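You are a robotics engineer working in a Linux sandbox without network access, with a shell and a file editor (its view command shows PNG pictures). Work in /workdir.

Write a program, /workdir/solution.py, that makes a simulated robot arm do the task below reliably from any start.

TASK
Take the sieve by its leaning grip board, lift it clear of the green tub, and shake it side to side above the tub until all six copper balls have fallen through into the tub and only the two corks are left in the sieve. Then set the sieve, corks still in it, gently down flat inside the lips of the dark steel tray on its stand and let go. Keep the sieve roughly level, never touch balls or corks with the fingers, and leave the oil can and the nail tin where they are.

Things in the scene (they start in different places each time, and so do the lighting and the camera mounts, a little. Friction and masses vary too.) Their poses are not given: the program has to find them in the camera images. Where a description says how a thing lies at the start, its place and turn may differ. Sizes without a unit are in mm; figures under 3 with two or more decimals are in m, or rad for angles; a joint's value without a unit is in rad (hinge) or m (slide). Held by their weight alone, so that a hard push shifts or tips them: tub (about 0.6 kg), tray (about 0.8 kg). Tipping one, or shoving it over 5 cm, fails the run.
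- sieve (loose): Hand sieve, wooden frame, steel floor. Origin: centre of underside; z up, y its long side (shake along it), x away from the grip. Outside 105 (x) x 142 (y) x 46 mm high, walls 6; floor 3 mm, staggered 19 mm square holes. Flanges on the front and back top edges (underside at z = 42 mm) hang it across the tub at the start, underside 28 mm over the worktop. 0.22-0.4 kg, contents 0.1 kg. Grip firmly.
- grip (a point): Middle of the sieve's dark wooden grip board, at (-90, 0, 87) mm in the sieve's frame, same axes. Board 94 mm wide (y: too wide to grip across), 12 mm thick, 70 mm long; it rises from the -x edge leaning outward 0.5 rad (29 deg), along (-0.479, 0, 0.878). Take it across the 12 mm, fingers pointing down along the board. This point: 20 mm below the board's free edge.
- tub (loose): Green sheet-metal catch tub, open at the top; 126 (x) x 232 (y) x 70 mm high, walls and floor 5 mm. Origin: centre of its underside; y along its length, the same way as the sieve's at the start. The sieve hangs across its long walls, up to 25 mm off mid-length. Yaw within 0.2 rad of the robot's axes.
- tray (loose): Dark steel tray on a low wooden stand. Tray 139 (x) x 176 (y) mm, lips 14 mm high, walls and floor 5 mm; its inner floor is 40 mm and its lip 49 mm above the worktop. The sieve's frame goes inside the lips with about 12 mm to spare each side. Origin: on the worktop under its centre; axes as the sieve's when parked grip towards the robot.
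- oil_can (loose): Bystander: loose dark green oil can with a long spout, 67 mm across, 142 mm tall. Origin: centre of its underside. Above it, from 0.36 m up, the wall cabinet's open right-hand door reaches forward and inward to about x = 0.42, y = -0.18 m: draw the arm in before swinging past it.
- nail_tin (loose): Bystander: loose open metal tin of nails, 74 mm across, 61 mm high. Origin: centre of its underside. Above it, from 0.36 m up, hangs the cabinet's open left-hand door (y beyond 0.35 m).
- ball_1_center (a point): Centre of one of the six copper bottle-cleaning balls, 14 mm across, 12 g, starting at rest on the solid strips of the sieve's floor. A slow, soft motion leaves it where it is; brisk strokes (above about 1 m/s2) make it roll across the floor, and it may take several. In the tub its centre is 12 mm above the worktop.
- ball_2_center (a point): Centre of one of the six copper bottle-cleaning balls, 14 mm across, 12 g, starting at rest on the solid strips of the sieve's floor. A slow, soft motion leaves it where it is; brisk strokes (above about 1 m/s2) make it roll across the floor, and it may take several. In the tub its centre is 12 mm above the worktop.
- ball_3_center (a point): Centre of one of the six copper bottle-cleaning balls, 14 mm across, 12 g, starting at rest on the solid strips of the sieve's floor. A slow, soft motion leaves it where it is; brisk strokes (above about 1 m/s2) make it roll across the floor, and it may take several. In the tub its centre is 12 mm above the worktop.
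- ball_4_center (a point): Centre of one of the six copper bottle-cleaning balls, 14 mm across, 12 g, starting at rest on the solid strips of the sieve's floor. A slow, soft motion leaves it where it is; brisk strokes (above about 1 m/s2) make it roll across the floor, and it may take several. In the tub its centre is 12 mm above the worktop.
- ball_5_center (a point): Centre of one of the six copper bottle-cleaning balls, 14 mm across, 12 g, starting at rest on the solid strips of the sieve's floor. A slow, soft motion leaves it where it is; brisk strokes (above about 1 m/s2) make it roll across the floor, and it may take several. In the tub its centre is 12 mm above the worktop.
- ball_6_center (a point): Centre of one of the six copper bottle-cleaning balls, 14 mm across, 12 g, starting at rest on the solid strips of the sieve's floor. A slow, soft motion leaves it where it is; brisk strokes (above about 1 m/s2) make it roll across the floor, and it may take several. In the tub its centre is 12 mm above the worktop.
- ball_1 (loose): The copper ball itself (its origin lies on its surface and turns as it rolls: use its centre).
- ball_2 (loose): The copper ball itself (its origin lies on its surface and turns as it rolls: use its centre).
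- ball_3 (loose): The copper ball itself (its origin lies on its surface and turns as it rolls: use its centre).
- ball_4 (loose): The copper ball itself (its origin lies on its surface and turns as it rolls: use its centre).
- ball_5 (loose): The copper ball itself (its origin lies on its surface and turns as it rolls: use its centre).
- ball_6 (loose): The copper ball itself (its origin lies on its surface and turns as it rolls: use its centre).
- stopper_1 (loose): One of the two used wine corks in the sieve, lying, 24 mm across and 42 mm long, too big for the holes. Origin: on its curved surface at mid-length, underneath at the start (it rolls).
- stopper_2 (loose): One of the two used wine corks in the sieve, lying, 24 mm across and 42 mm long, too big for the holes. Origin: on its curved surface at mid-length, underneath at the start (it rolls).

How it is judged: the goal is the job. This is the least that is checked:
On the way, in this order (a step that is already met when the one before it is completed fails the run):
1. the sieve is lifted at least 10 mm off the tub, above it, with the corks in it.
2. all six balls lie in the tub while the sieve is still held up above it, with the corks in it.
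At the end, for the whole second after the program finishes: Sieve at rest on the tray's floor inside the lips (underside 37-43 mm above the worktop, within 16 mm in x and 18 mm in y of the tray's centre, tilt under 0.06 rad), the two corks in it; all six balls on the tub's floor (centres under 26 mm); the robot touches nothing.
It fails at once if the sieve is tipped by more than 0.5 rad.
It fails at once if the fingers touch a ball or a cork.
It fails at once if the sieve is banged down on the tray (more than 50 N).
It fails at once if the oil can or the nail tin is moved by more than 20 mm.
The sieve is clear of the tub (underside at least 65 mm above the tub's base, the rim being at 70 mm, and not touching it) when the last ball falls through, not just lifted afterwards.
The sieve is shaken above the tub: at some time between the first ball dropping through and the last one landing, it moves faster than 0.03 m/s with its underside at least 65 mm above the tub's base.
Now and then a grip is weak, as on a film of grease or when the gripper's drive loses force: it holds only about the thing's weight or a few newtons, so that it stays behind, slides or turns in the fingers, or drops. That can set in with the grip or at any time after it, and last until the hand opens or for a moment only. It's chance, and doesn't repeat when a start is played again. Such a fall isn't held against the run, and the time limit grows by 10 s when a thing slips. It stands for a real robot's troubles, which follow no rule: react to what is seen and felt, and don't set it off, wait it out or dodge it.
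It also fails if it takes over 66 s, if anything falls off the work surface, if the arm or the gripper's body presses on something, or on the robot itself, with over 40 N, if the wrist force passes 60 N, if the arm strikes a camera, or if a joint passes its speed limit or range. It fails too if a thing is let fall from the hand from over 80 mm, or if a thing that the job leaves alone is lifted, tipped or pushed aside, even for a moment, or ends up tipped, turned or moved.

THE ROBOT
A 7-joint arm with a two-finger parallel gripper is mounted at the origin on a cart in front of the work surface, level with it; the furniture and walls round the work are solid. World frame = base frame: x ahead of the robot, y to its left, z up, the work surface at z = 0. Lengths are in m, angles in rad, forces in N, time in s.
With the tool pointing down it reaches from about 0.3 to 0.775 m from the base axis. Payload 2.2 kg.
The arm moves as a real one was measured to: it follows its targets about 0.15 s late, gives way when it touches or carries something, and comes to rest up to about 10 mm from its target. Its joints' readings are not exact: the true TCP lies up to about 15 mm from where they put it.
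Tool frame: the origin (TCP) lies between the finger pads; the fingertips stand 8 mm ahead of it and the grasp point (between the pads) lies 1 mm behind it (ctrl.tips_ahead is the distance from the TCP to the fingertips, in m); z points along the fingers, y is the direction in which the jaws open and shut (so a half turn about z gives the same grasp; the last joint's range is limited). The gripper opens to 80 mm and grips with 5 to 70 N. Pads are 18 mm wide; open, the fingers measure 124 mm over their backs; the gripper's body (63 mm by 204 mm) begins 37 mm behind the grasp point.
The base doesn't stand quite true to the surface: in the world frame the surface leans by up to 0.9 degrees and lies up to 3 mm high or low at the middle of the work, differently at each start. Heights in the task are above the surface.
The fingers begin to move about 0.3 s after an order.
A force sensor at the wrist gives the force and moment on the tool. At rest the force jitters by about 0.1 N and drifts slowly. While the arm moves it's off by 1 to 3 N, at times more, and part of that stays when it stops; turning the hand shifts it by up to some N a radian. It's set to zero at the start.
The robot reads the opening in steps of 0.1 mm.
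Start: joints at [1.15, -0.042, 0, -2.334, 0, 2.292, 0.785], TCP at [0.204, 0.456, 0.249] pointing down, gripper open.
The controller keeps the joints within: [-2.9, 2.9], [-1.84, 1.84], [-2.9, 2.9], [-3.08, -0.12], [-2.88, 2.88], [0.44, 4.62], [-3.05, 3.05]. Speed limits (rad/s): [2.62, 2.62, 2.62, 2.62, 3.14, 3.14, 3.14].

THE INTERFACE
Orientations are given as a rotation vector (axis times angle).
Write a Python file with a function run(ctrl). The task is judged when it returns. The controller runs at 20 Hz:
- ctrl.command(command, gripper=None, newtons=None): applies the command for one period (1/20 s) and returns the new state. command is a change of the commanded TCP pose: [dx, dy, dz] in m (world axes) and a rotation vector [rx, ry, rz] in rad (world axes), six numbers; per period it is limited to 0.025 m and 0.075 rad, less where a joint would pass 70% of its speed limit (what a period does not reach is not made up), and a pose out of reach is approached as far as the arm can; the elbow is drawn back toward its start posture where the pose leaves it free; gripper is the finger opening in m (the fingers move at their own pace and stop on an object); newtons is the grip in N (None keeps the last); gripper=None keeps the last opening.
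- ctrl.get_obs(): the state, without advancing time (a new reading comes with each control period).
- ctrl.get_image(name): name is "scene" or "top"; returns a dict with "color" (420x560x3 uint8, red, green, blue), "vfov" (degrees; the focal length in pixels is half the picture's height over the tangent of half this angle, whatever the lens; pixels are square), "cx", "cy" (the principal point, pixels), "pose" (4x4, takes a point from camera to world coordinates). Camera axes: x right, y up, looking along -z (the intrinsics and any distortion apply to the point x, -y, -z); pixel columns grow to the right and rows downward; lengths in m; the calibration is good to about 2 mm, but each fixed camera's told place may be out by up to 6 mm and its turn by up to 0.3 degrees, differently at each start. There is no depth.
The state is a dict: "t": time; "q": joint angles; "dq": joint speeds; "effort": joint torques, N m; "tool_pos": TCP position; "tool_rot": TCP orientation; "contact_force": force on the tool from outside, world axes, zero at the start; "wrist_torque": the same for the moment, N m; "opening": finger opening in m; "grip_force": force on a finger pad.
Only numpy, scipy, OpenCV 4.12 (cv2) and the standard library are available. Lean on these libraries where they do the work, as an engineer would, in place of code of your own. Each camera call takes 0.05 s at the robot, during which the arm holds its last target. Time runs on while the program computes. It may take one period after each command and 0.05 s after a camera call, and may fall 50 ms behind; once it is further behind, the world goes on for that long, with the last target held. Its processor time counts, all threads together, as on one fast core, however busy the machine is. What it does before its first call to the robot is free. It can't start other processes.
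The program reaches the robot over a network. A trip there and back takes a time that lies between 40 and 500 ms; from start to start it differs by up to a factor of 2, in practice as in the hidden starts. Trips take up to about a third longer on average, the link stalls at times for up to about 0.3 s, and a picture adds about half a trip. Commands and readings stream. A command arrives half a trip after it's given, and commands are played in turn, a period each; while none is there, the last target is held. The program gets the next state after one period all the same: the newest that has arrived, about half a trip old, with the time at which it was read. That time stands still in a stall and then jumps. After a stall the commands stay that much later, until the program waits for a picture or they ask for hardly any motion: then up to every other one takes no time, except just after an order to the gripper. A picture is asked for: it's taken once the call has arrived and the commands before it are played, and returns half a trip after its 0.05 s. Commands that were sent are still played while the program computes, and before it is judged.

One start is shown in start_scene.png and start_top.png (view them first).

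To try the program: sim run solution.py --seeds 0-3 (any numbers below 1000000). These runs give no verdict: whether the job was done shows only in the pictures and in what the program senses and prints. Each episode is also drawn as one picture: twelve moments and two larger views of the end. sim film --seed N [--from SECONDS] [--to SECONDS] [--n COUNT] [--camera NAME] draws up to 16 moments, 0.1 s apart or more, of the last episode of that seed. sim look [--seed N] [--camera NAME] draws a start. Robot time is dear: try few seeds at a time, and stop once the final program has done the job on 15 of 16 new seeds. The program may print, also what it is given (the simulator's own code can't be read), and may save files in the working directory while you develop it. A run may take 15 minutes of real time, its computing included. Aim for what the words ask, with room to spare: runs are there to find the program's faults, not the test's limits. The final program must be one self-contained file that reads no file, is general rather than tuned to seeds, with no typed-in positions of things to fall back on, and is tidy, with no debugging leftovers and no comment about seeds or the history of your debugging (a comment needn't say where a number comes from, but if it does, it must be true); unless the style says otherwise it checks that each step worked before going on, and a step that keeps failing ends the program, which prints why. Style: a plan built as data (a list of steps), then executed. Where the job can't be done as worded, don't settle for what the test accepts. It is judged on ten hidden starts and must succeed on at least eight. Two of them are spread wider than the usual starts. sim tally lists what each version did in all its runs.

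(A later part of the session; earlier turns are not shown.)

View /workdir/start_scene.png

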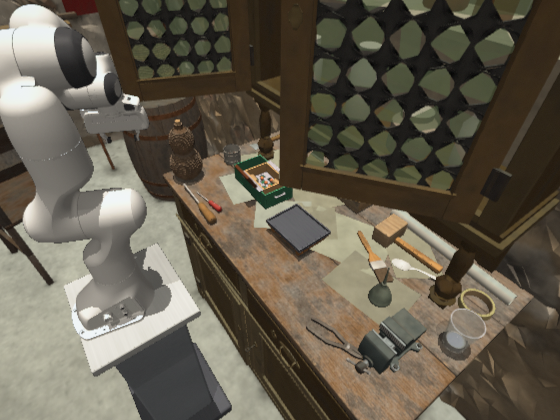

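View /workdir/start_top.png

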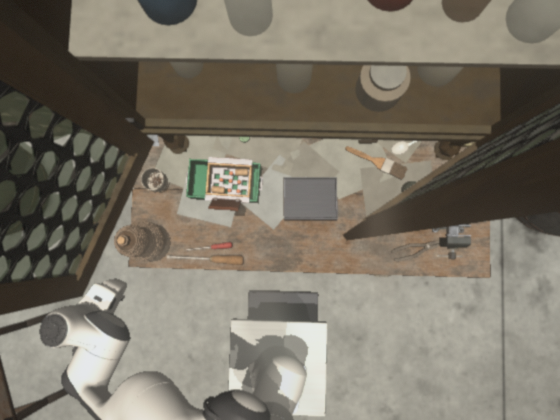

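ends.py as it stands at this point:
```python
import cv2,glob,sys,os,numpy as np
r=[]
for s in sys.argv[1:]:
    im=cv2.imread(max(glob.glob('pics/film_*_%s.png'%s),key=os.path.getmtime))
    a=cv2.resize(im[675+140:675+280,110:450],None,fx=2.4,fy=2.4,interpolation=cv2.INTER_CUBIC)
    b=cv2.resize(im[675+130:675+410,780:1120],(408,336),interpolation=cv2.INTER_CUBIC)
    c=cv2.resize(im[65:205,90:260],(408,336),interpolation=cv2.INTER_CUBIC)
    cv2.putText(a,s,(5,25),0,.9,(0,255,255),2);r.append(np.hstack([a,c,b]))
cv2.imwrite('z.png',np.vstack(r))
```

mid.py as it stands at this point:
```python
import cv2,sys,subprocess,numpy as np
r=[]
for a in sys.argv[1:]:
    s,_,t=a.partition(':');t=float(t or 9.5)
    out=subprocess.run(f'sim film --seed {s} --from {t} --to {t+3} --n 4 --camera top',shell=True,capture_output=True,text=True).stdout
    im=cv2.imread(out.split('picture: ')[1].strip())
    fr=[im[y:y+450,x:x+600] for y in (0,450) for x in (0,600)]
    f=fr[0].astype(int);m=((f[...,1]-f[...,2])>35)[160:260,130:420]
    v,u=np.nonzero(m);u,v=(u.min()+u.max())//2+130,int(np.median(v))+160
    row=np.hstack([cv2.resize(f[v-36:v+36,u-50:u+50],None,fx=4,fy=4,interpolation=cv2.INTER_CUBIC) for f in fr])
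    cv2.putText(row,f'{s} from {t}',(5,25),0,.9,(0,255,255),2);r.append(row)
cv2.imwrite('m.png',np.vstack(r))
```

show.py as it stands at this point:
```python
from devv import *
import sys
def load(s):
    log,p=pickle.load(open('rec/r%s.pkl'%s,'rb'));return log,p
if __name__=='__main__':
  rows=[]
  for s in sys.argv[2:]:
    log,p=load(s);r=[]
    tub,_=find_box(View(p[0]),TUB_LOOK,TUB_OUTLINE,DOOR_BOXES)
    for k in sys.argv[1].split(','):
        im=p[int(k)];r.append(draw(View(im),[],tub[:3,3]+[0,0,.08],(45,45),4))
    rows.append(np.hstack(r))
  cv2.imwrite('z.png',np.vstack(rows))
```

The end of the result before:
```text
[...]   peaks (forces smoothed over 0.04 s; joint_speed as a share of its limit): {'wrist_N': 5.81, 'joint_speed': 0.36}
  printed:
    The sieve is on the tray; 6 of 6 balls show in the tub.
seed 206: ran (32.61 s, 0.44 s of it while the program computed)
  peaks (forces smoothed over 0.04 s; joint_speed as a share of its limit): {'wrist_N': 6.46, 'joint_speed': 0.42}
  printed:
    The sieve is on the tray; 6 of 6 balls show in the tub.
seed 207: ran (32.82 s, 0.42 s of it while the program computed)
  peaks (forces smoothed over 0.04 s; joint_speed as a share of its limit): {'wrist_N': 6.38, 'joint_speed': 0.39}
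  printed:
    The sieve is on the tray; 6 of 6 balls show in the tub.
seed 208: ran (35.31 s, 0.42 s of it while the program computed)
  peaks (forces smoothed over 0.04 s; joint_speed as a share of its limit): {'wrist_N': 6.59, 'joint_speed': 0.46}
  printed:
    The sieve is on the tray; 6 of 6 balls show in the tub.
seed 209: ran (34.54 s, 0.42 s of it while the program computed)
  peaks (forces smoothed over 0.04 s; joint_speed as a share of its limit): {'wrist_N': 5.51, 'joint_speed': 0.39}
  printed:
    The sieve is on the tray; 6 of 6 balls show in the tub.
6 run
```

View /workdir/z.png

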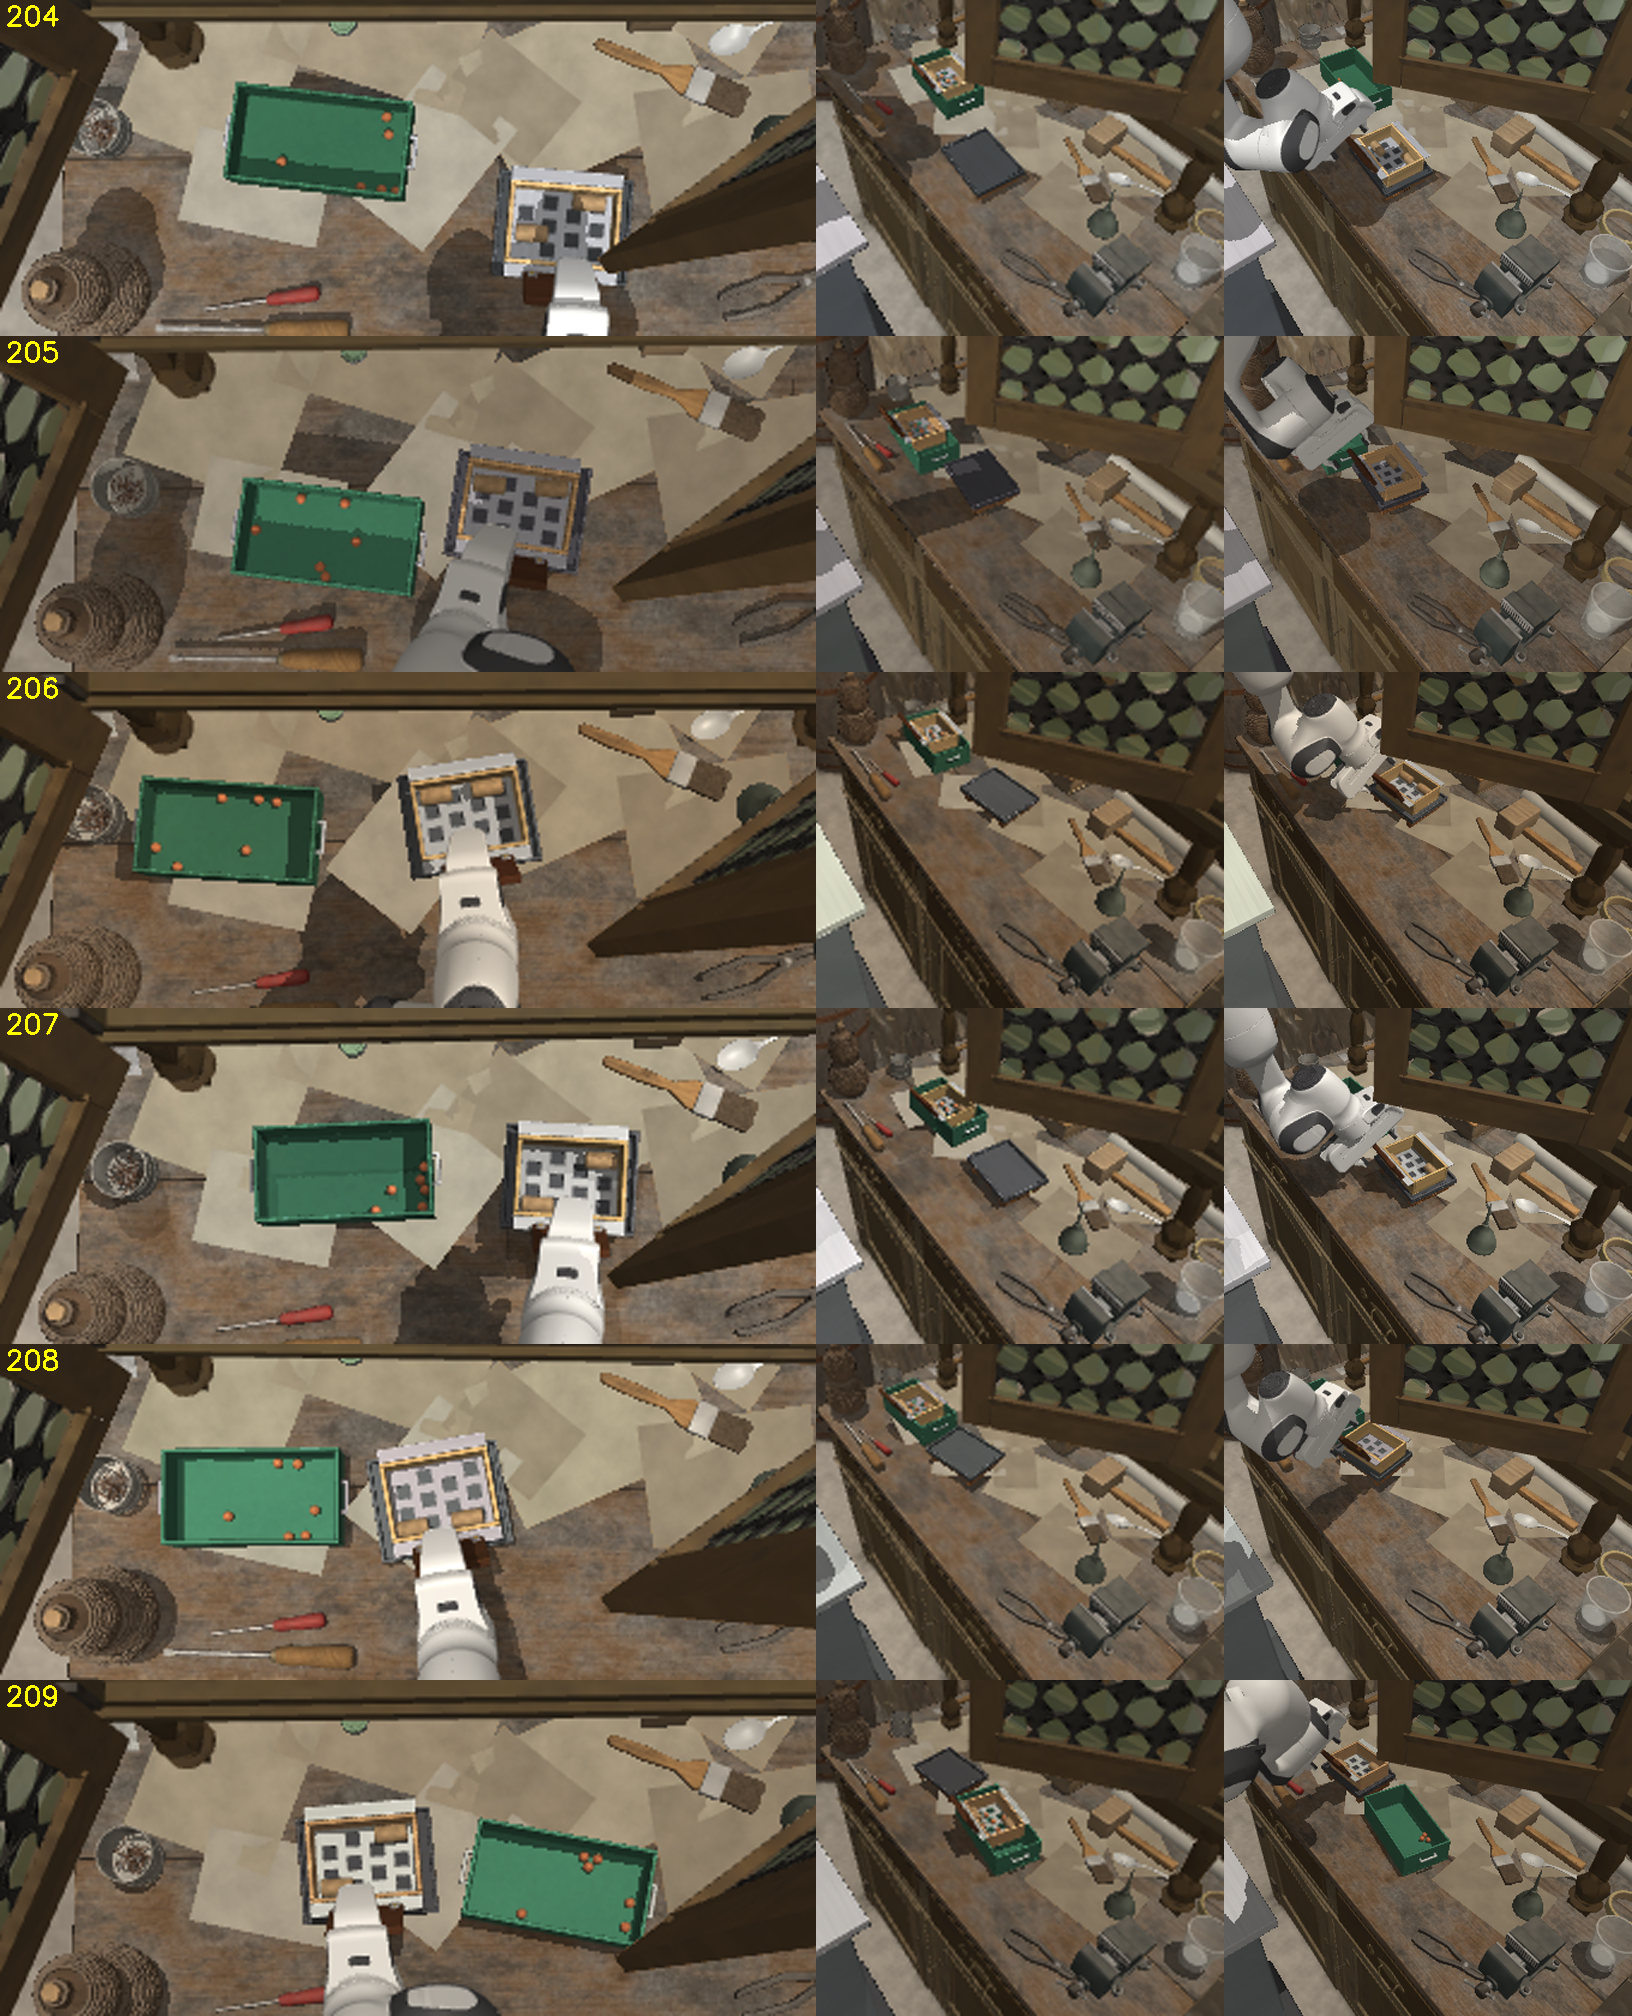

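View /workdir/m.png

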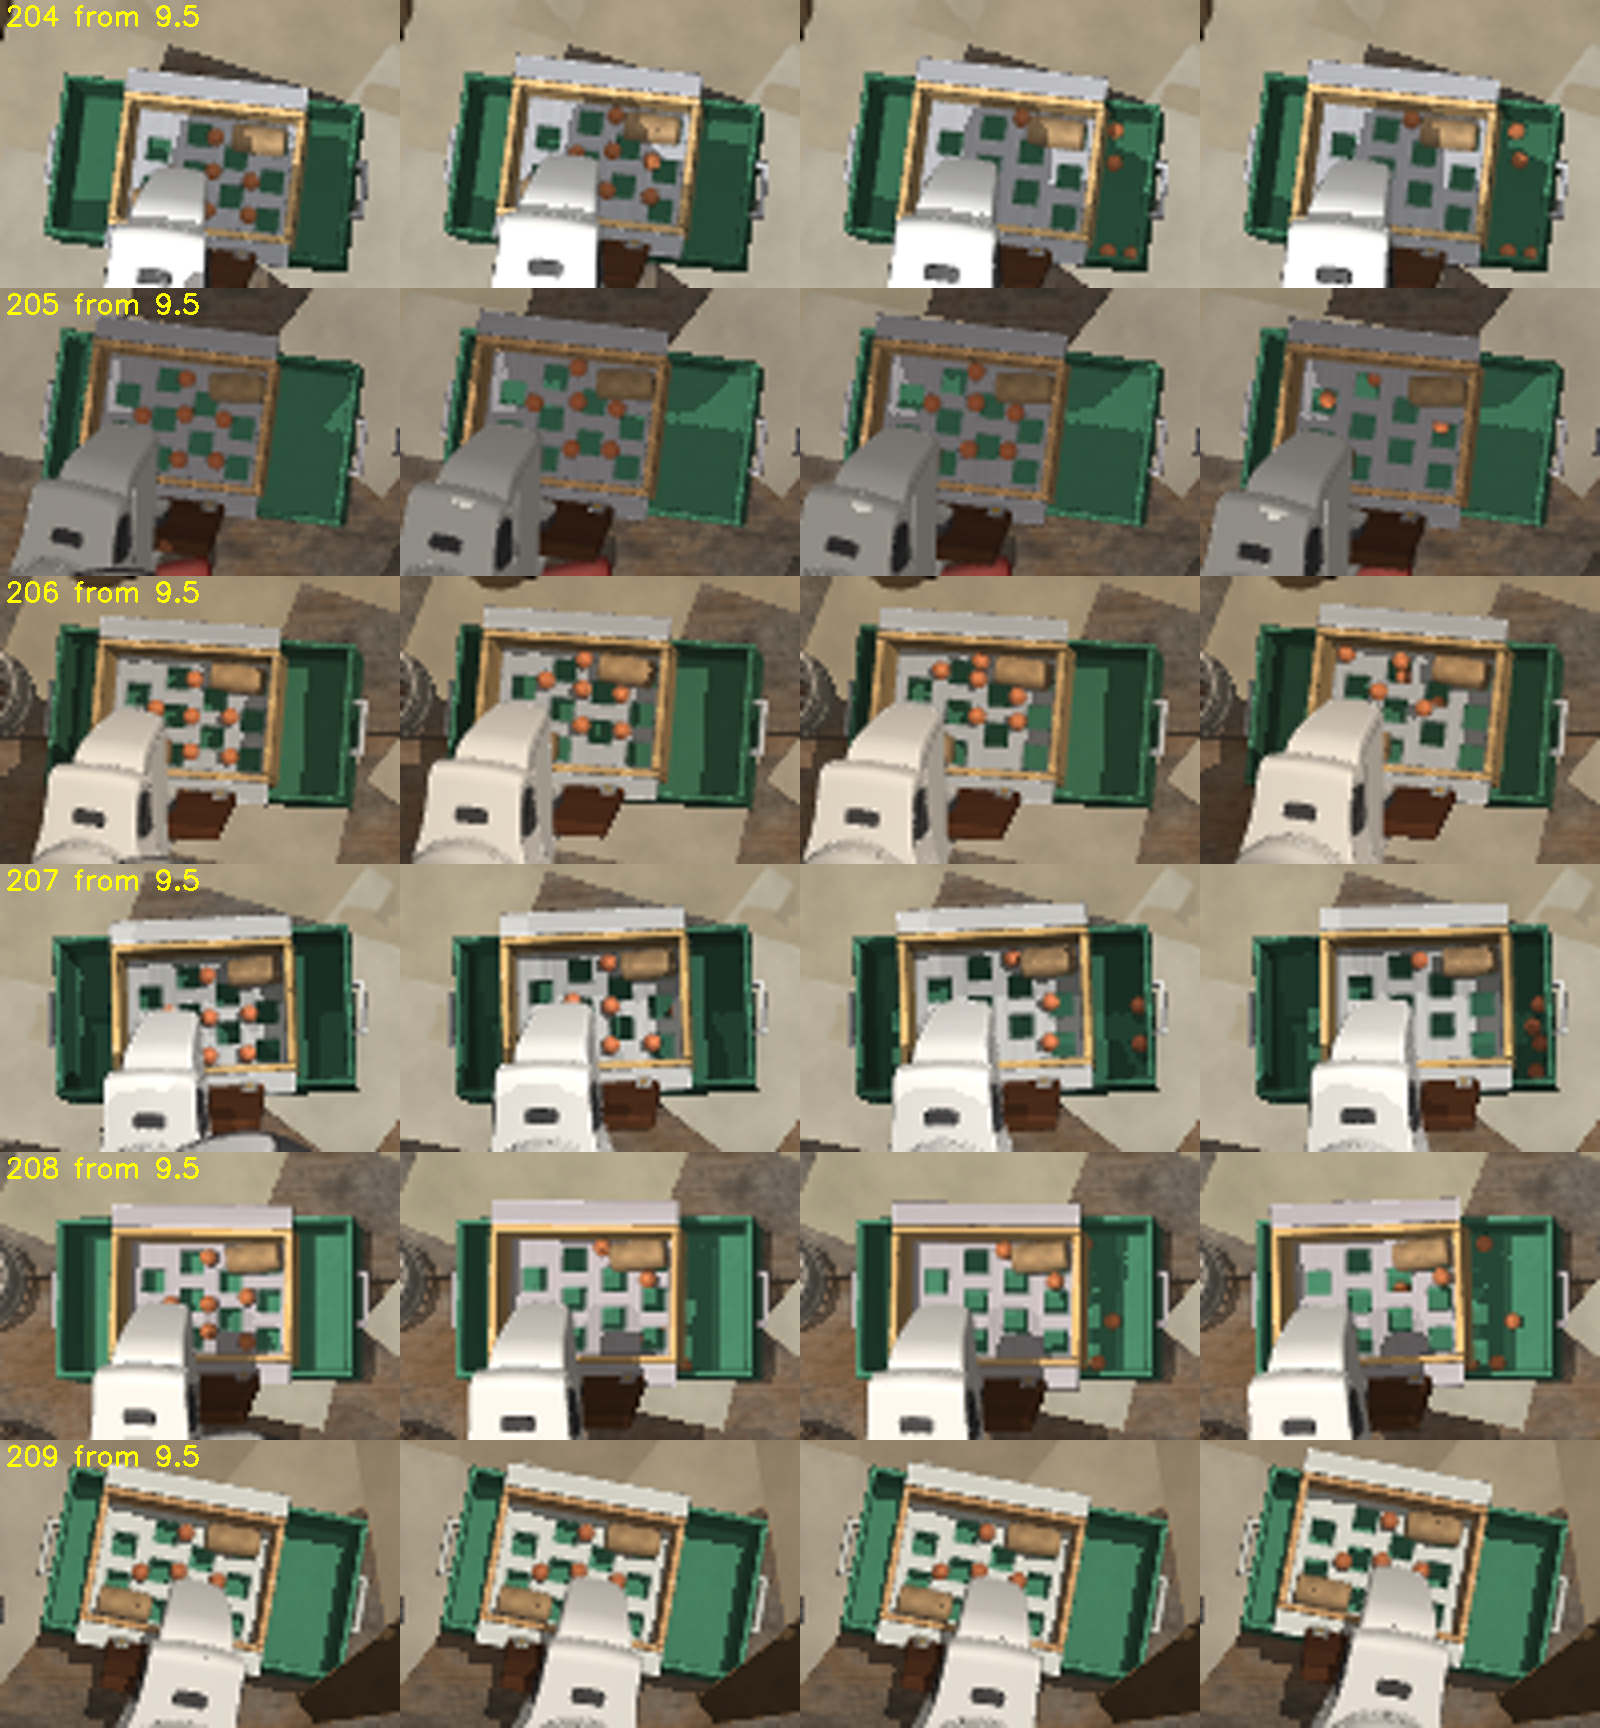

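```bash
cd /workdir && sim run solution.py --seeds 210-215 | grep -v drawn; python3 ends.py 210 211 212 213 214 215; python3 mid.py 210 211 212 213 214 215
```

View /workdir/z.png

View /workdir/m.png

```text
seed 210: ran (32.45 s, 0.42 s of it while the program computed)
  peaks (forces smoothed over 0.04 s; joint_speed as a share of its limit): {'wrist_N': 4.87, 'joint_speed': 0.37}
  printed:
    The sieve is on the tray; 6 of 6 balls show in the tub.
seed 211: ran (33.69 s, 0.42 s of it while the program computed)
  peaks (forces smoothed over 0.04 s; joint_speed as a share of its limit): {'wrist_N': 5.2, 'joint_speed': 0.37}
  printed:
    The sieve is on the tray; 6 of 6 balls show in the tub.
seed 212: ran (32.77 s, 0.37 s of it while the program computed)
  peaks (forces smoothed over 0.04 s; joint_speed as a share of its limit): {'wrist_N': 5.93, 'joint_speed': 0.4}
  printed:
    The sieve is on the tray; 6 of 6 balls show in the tub.
seed 213: ran (30.76 s, 0.41 s of it while the program computed)
  peaks (forces smoothed over 0.04 s; joint_speed as a share of its limit): {'wrist_N': 4.4, 'joint_speed': 0.36}
  printed:
    The sieve is on the tray; 6 of 6 balls show in the tub.
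seed 214: ran (30.9 s, 0.42 s of it while the program computed)
  peaks (forces smoothed over 0.04 s; joint_speed as a share of its limit): {'wrist_N': 5.38, 'joint_speed': 0.35}
  printed:
    The sieve is on the tray; 6 of 6 balls show in the tub.
seed 215: ran (37.75 s, 0.37 s of it while the program computed)
  peaks (forces smoothed over 0.04 s; joint_speed as a share of its limit): {'wrist_N': 5.85, 'joint_speed': 0.69}
  printed:
    The sieve is on the tray; 6 of 6 balls show in the tub.
6 run
```

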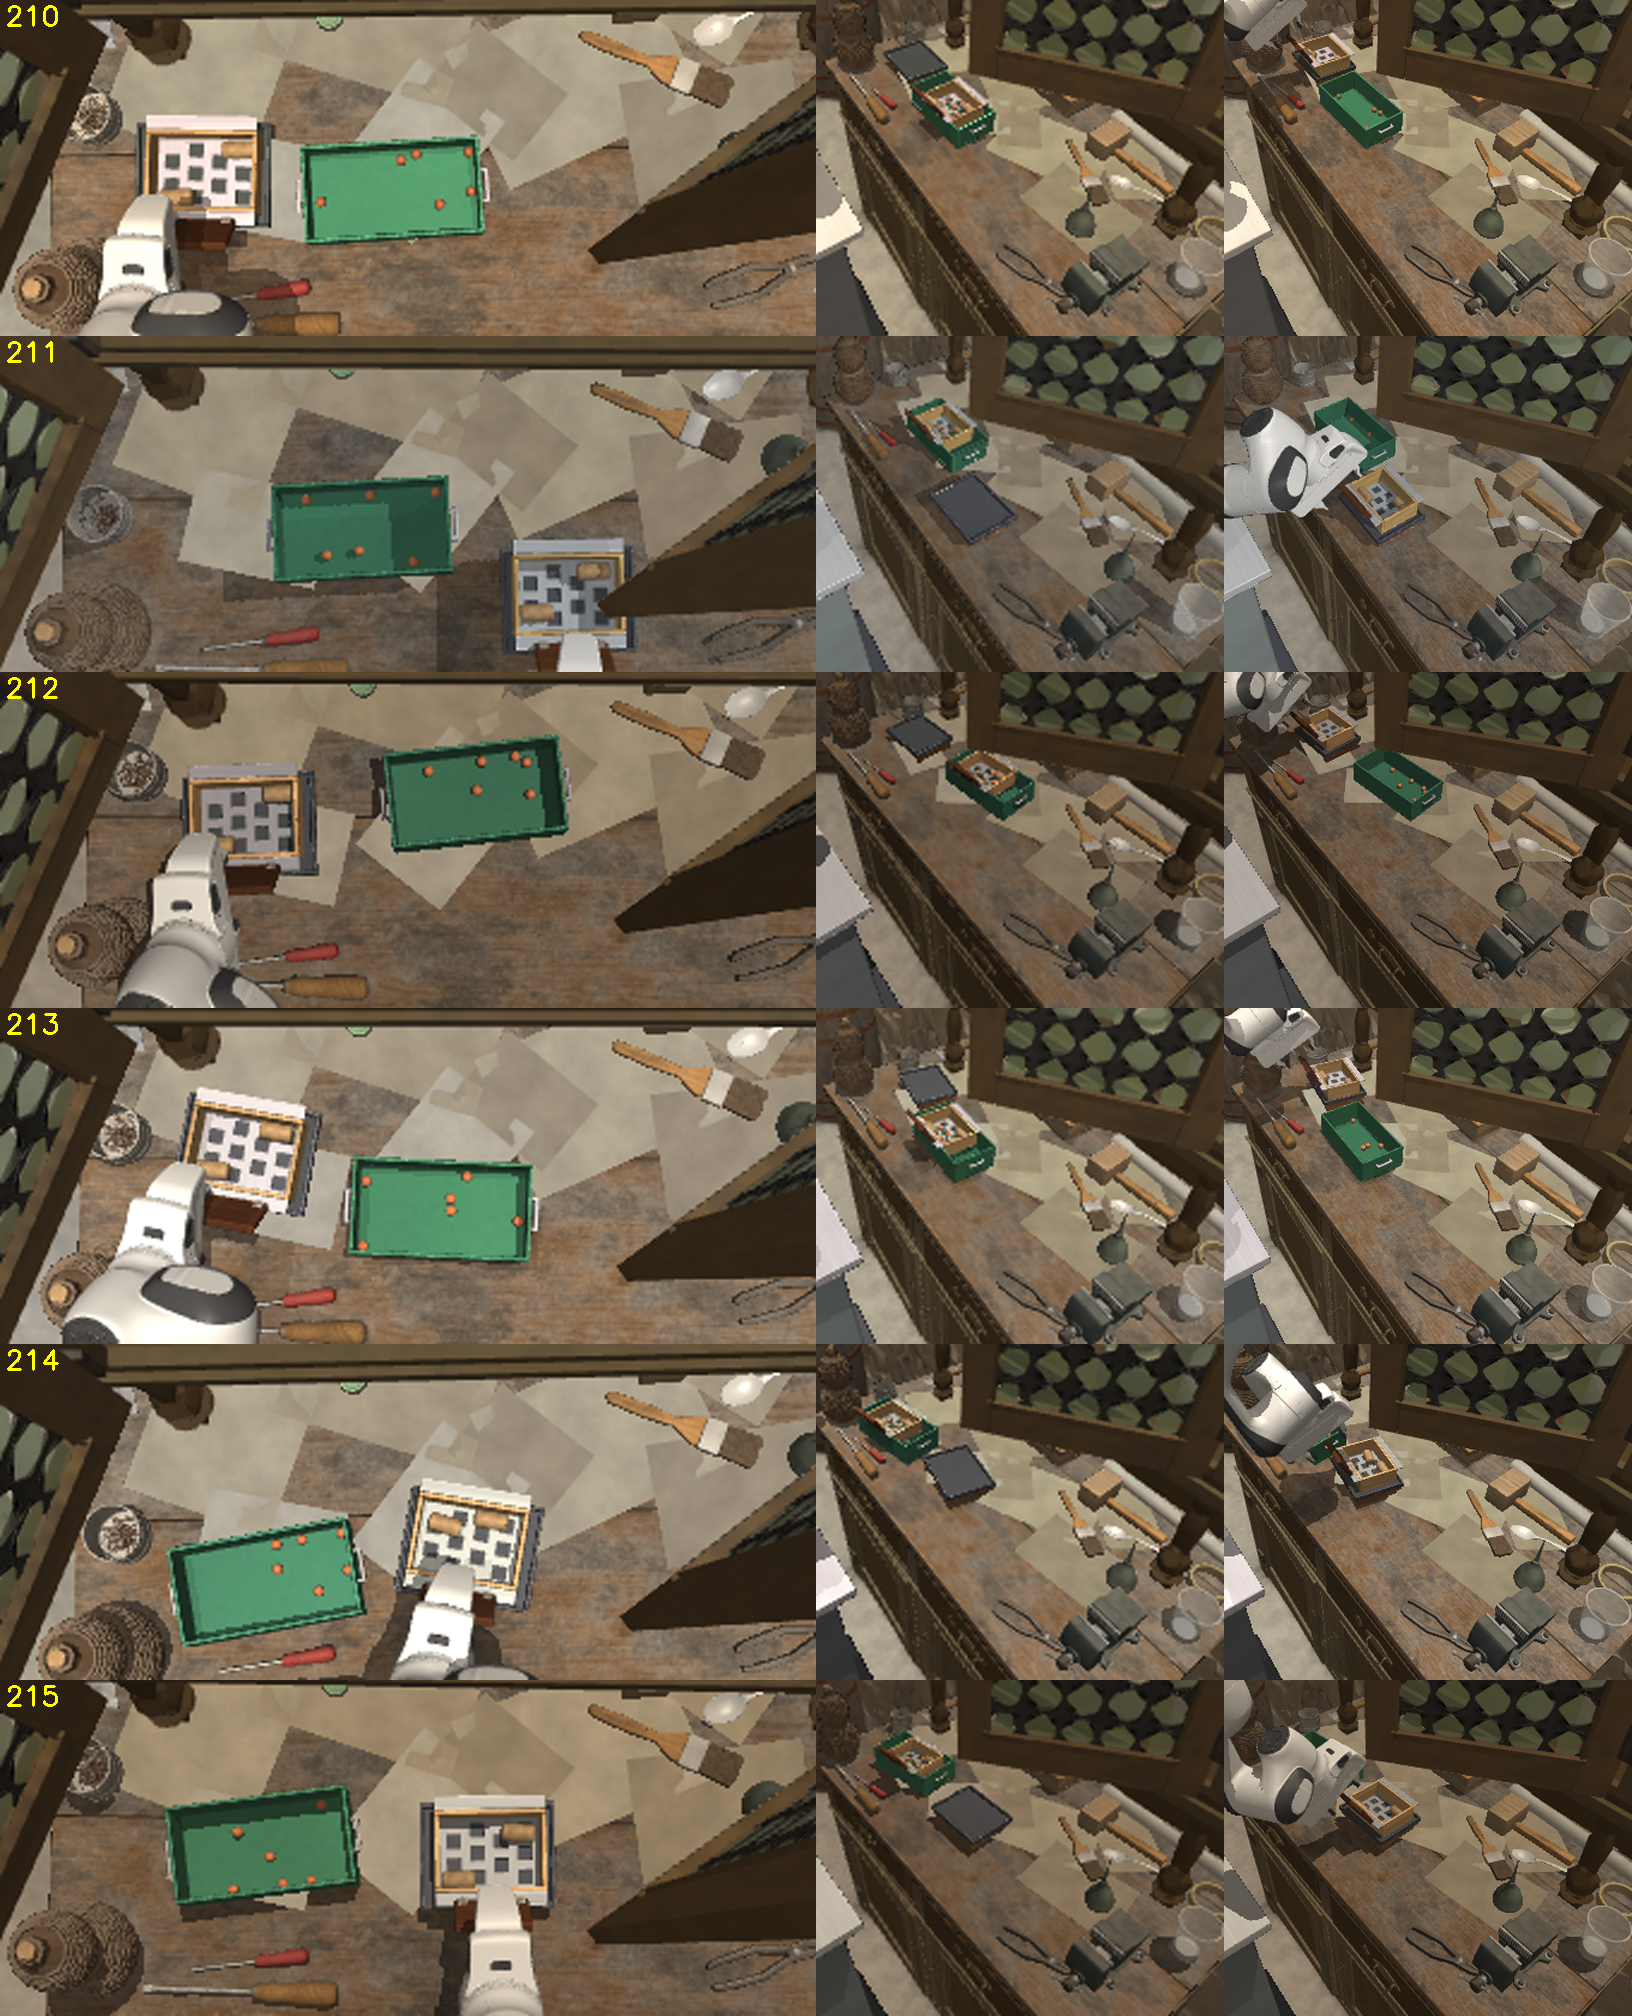

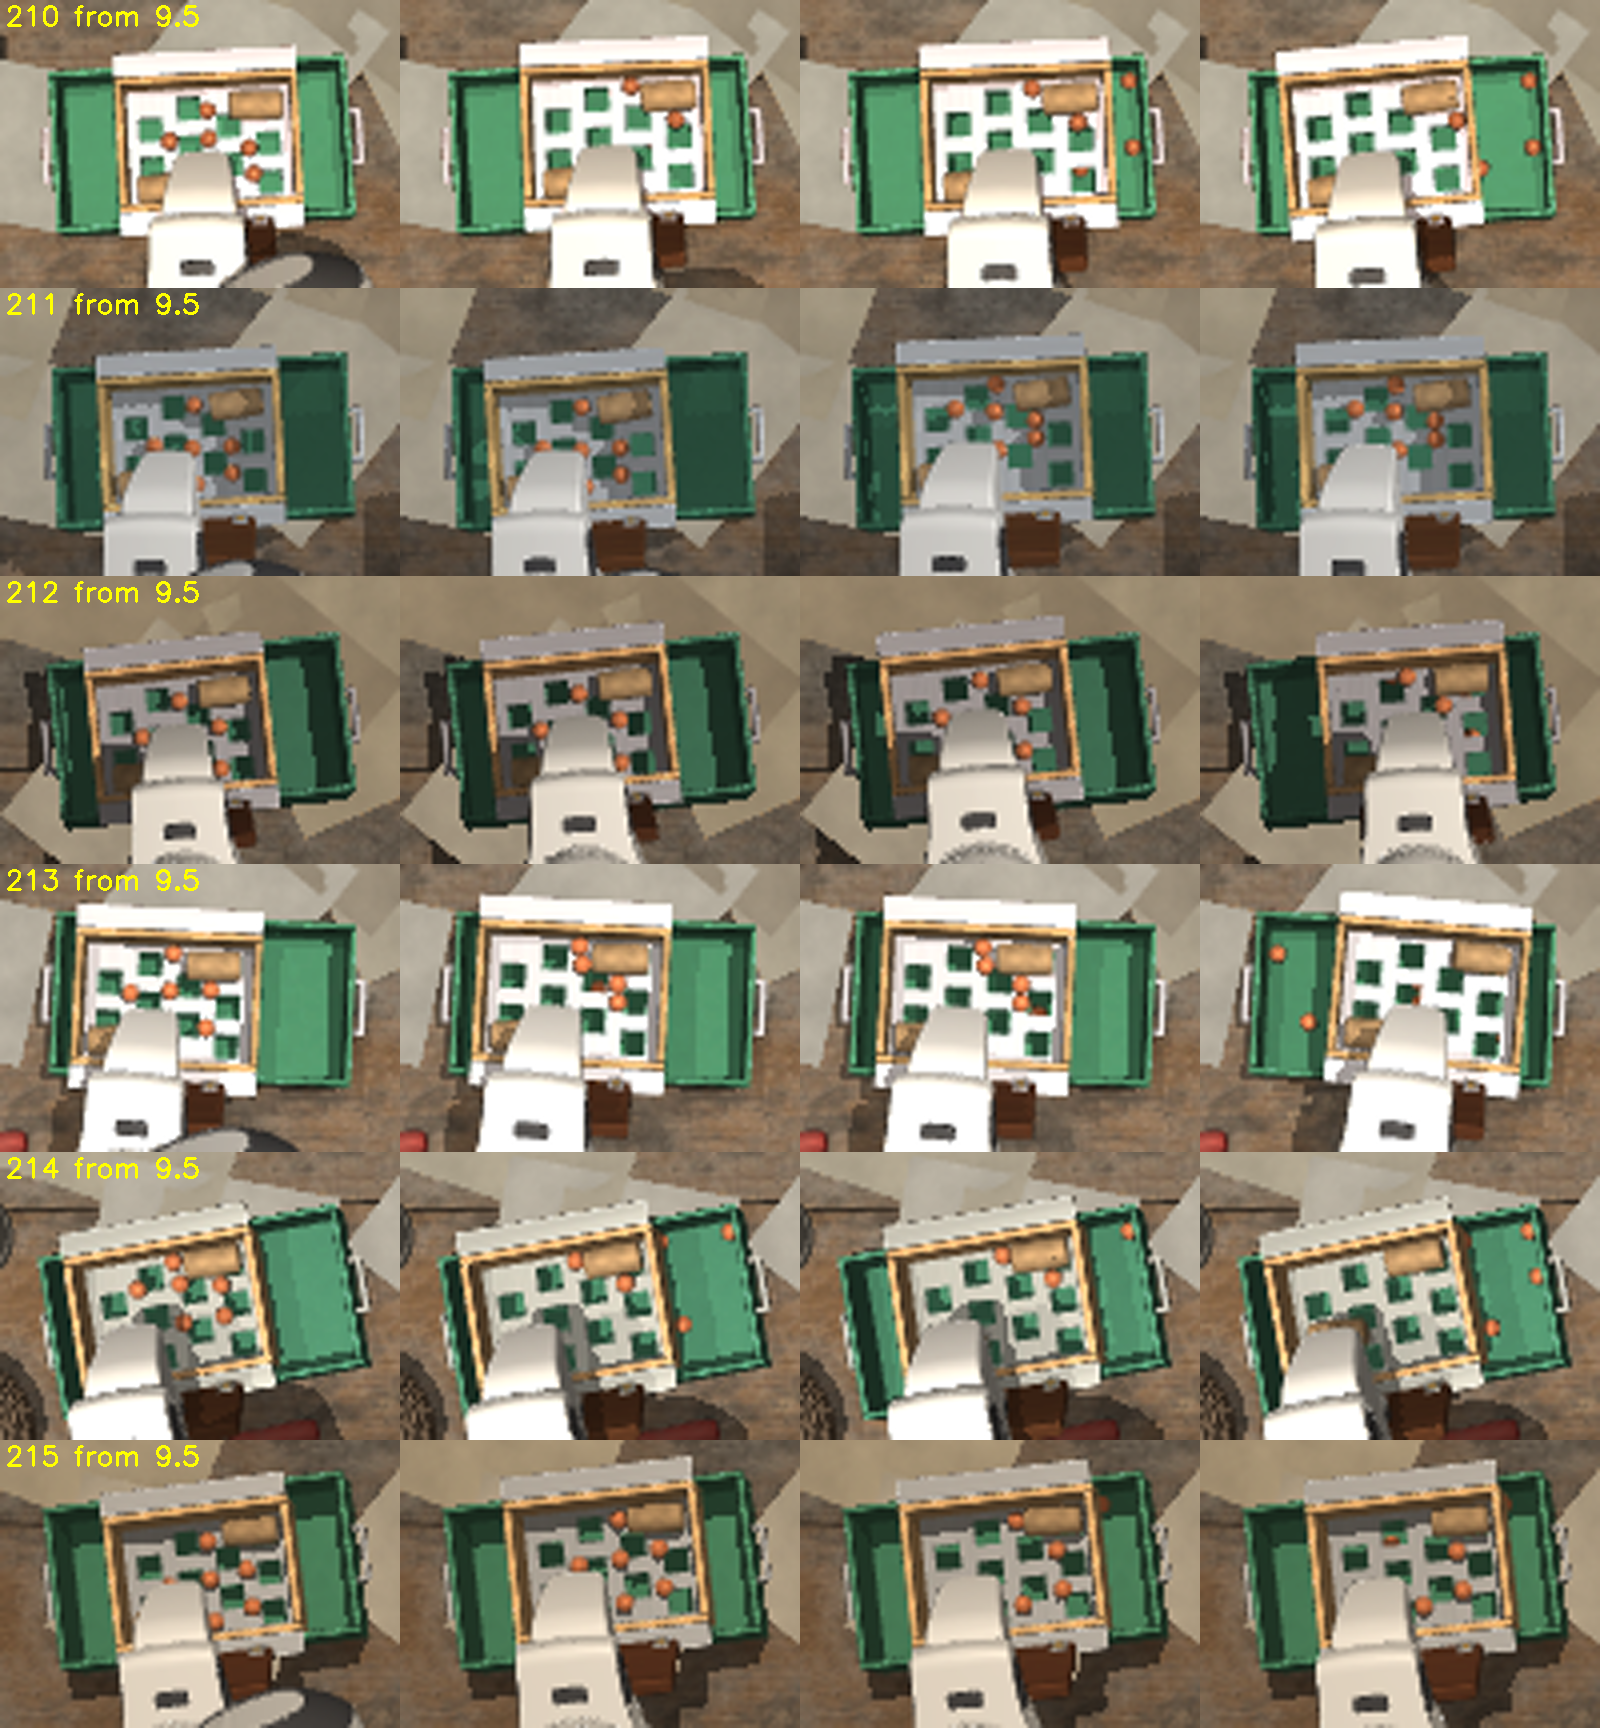

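```bash
cd /workdir && md5sum solution.py; sim tally | tail -25; sim tally | wc -l
```

```text
534fca06ac5245adf8a5ca00e3989967  solution.py
versions 1-12: 63 runs
version 13, rec.py: 4 runs, on seeds 3,5,10,12; peak wrist force 6 N, highest fall 94 mm, largest shift of a thing to be left alone 0 mm
version 14, rec.py: 1 runs, on seeds 7; peak wrist force 5 N, highest fall 57 mm, largest shift of a thing to be left alone 0 mm
version 15, rec.py: 1 runs, on seeds 8; peak wrist force 6 N, highest fall 68 mm, largest shift of a thing to be left alone 0 mm
version 16, rec.py: 1 runs, on seeds 13; peak wrist force 7 N, highest fall 84 mm, largest shift of a thing to be left alone 0 mm
version 17, rec.py: 1 runs, on seeds 14; peak wrist force 5 N, highest fall 54 mm, largest shift of a thing to be left alone 0 mm
version 18, rec.py: 3 runs, on seeds 7,14-15; peak wrist force 5 N, highest fall 80 mm, largest shift of a thing to be left alone 0 mm
version 19, rec.py: 3 runs, on seeds 17,29,35; peak wrist force 6 N, highest fall 80 mm, largest shift of a thing to be left alone 0 mm
version 20, rec.py: 1 runs, on seeds 43; peak wrist force 5 N, highest fall 67 mm, largest shift of a thing to be left alone 0 mm
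version 21, rec.py: 1 runs, on seeds 28; peak wrist force 6 N, highest fall 83 mm, largest shift of a thing to be left alone 0 mm
version 22, solution.py: 12 runs, on seeds 100-111; peak wrist force 8 N, highest fall 91 mm, largest shift of a thing to be left alone 0 mm
version 23, rec.py: 1 runs, on seeds 111; peak wrist force 8 N, highest fall 68 mm, largest shift of a thing to be left alone 0 mm
version 24, solution.py as it stands: 16 runs, on seeds 200-215; peak wrist force 7 N, highest fall 98 mm, largest shift of a thing to be left alone 0 mm
13
```

```bash
cd /workdir && cat > wob.py <<'E'
exec(open('solution.py').read())
import pickle,sys
np.set_printoptions(precision=1,suppress=True,linewidth=200)
class C:
    def __init__(s,p,log):s.p=p;s.k=0;s.log=log
    def get_obs(s):return s.log[0]
    def command(s,*a):return s.log[0]
    def get_image(s,n):s.k+=1;return s.p[s.k-1]
for sd in sys.argv[1:]:
    log,p=pickle.load(open('rec/r%s.pkl'%sd,'rb'))
    job=Job(C(p,log));job.survey()
    T=lambda o:pose(o['tool_pos'],o['tool_rot'])
    g=np.array([o['grip_force'] for o in log]);i0=np.nonzero(g>60)[0]
    ks=[k for k in range(0,len(p),2) if log[min(p[k]['i'],len(log)-1)]['grip_force']>60]
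    st=p[ks[0]]['i']
    while log[st]['grip_force']>60: st-=1
    ih=inv(T(log[st+5]))@job.sieve
    print('seed',sd)
    prev=st+5
    for k in ks[:3]:
        i=p[k]['i'];tool=T(log[i])
        S,m=fit(SIEVE_EDGES,tool@ih,[View(p[k]),View(p[k+1],job.side_shift)],IN_HAND,DOOR_SHADES+boxes_at(tool,HAND_BOXES)+boxes_at(job.tub,TUB_BOXES),SIEVE_BOXES)
        ih2=inv(tool)@S
        P=[inv(job.tub)@T(o)@ih2 for o in log[prev:i+1]]
        z=np.array([q[2,3] for q in P])*1e3;lo=np.array([apply(q,SIEVE_CORNERS)[:,2].min() for q in P])*1e3;x=np.array([np.abs(apply(q,SIEVE_CORNERS)[:,0]).max() for q in P])*1e3
        print('  end z %.1f (by joints %.1f)  z %.1f..%.1f  lowest corner %.1f  max|x| %.1f'%(z[-1],(tool@ih)[2,3]*1e3,z.min(),z.max(),lo.min(),x.max()))
        prev=i;ih=ih2
E
python3 wob.py 111 43 17 35 29 15 14 3 10 12; sim --help
```

```text
seed 111
  end z 85.3 (by joints 86.0)  z 27.4..85.8  lowest corner 26.9  max|x| 59.1
  end z 92.3 (by joints 93.4)  z 84.1..97.3  lowest corner 83.6  max|x| 60.5
  end z 93.3 (by joints 93.1)  z 89.8..98.3  lowest corner 88.4  max|x| 59.8
seed 43
  end z 88.9 (by joints 91.2)  z 25.7..89.3  lowest corner 25.1  max|x| 56.2
  end z 90.6 (by joints 91.2)  z 88.2..91.3  lowest corner 86.4  max|x| 60.2
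  end z 85.1 (by joints 90.8)  z 84.1..85.7  lowest corner 80.8  max|x| 58.9
seed 17
  end z 90.8 (by joints 91.8)  z 26.9..91.3  lowest corner 24.5  max|x| 59.9
  end z 91.0 (by joints 91.8)  z 87.7..97.7  lowest corner 86.1  max|x| 65.4
  end z 91.5 (by joints 91.6)  z 88.3..98.6  lowest corner 87.4  max|x| 60.6
seed 35
  end z 91.2 (by joints 92.5)  z 26.7..91.2  lowest corner 24.4  max|x| 60.9
  end z 91.8 (by joints 91.5)  z 90.2..94.2  lowest corner 88.1  max|x| 59.8
  end z 90.8 (by joints 90.7)  z 88.7..93.9  lowest corner 87.6  max|x| 56.6
seed 29
  end z 87.7 (by joints 89.2)  z 26.5..88.2  lowest corner 25.2  max|x| 60.2
  end z 93.3 (by joints 93.2)  z 87.8..99.8  lowest corner 85.6  max|x| 59.4
  end z 91.3 (by joints 91.0)  z 87.6..97.7  lowest corner 86.2  max|x| 60.8
seed 15
  end z 87.9 (by joints 88.9)  z 27.0..88.5  lowest corner 25.6  max|x| 61.8
  end z 93.2 (by joints 93.1)  z 88.1..99.7  lowest corner 86.6  max|x| 60.6
  end z 91.3 (by joints 91.2)  z 87.3..98.2  lowest corner 85.8  max|x| 61.6
seed 14
  end z 93.9 (by joints 95.6)  z 26.3..94.3  lowest corner 24.9  max|x| 56.0
  end z 92.9 (by joints 92.1)  z 91.2..94.7  lowest corner 90.0  max|x| 61.9
  end z 93.4 (by joints 93.6)  z 92.0..94.1  lowest corner 91.7  max|x| 60.8
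seed 3
  end z 80.7 (by joints 83.4)  z 25.3..81.0  lowest corner 24.5  max|x| 58.6
  end z 89.9 (by joints 89.9)  z 80.7..89.9  lowest corner 78.5  max|x| 58.9
  end z 85.4 (by joints 90.4)  z 83.6..87.9  lowest corner 80.6  max|x| 58.7
seed 10
  end z 78.4 (by joints 84.5)  z 21.9..79.0  lowest corner 20.0  max|x| 66.1
  end z 91.3 (by joints 91.4)  z 78.2..91.4  lowest corner 76.7  max|x| 58.2
  end z 93.1 (by joints 93.1)  z 88.7..99.5  lowest corner 87.7  max|x| 59.3
seed 12
  end z 89.2 (by joints 91.1)  z 26.2..89.2  lowest corner 26.0  max|x| 62.6
  end z 92.1 (by joints 90.9)  z 90.3..92.7  lowest corner 89.5  max|x| 56.0
  end z 92.0 (by joints 91.6)  z 90.8..92.9  lowest corner 89.0  max|x| 61.5
usage: sim [-h] {run,look,film,tally} ...

positional arguments:
  {run,look,film,tally}

options:
  -h, --help            show this help message and exit
```

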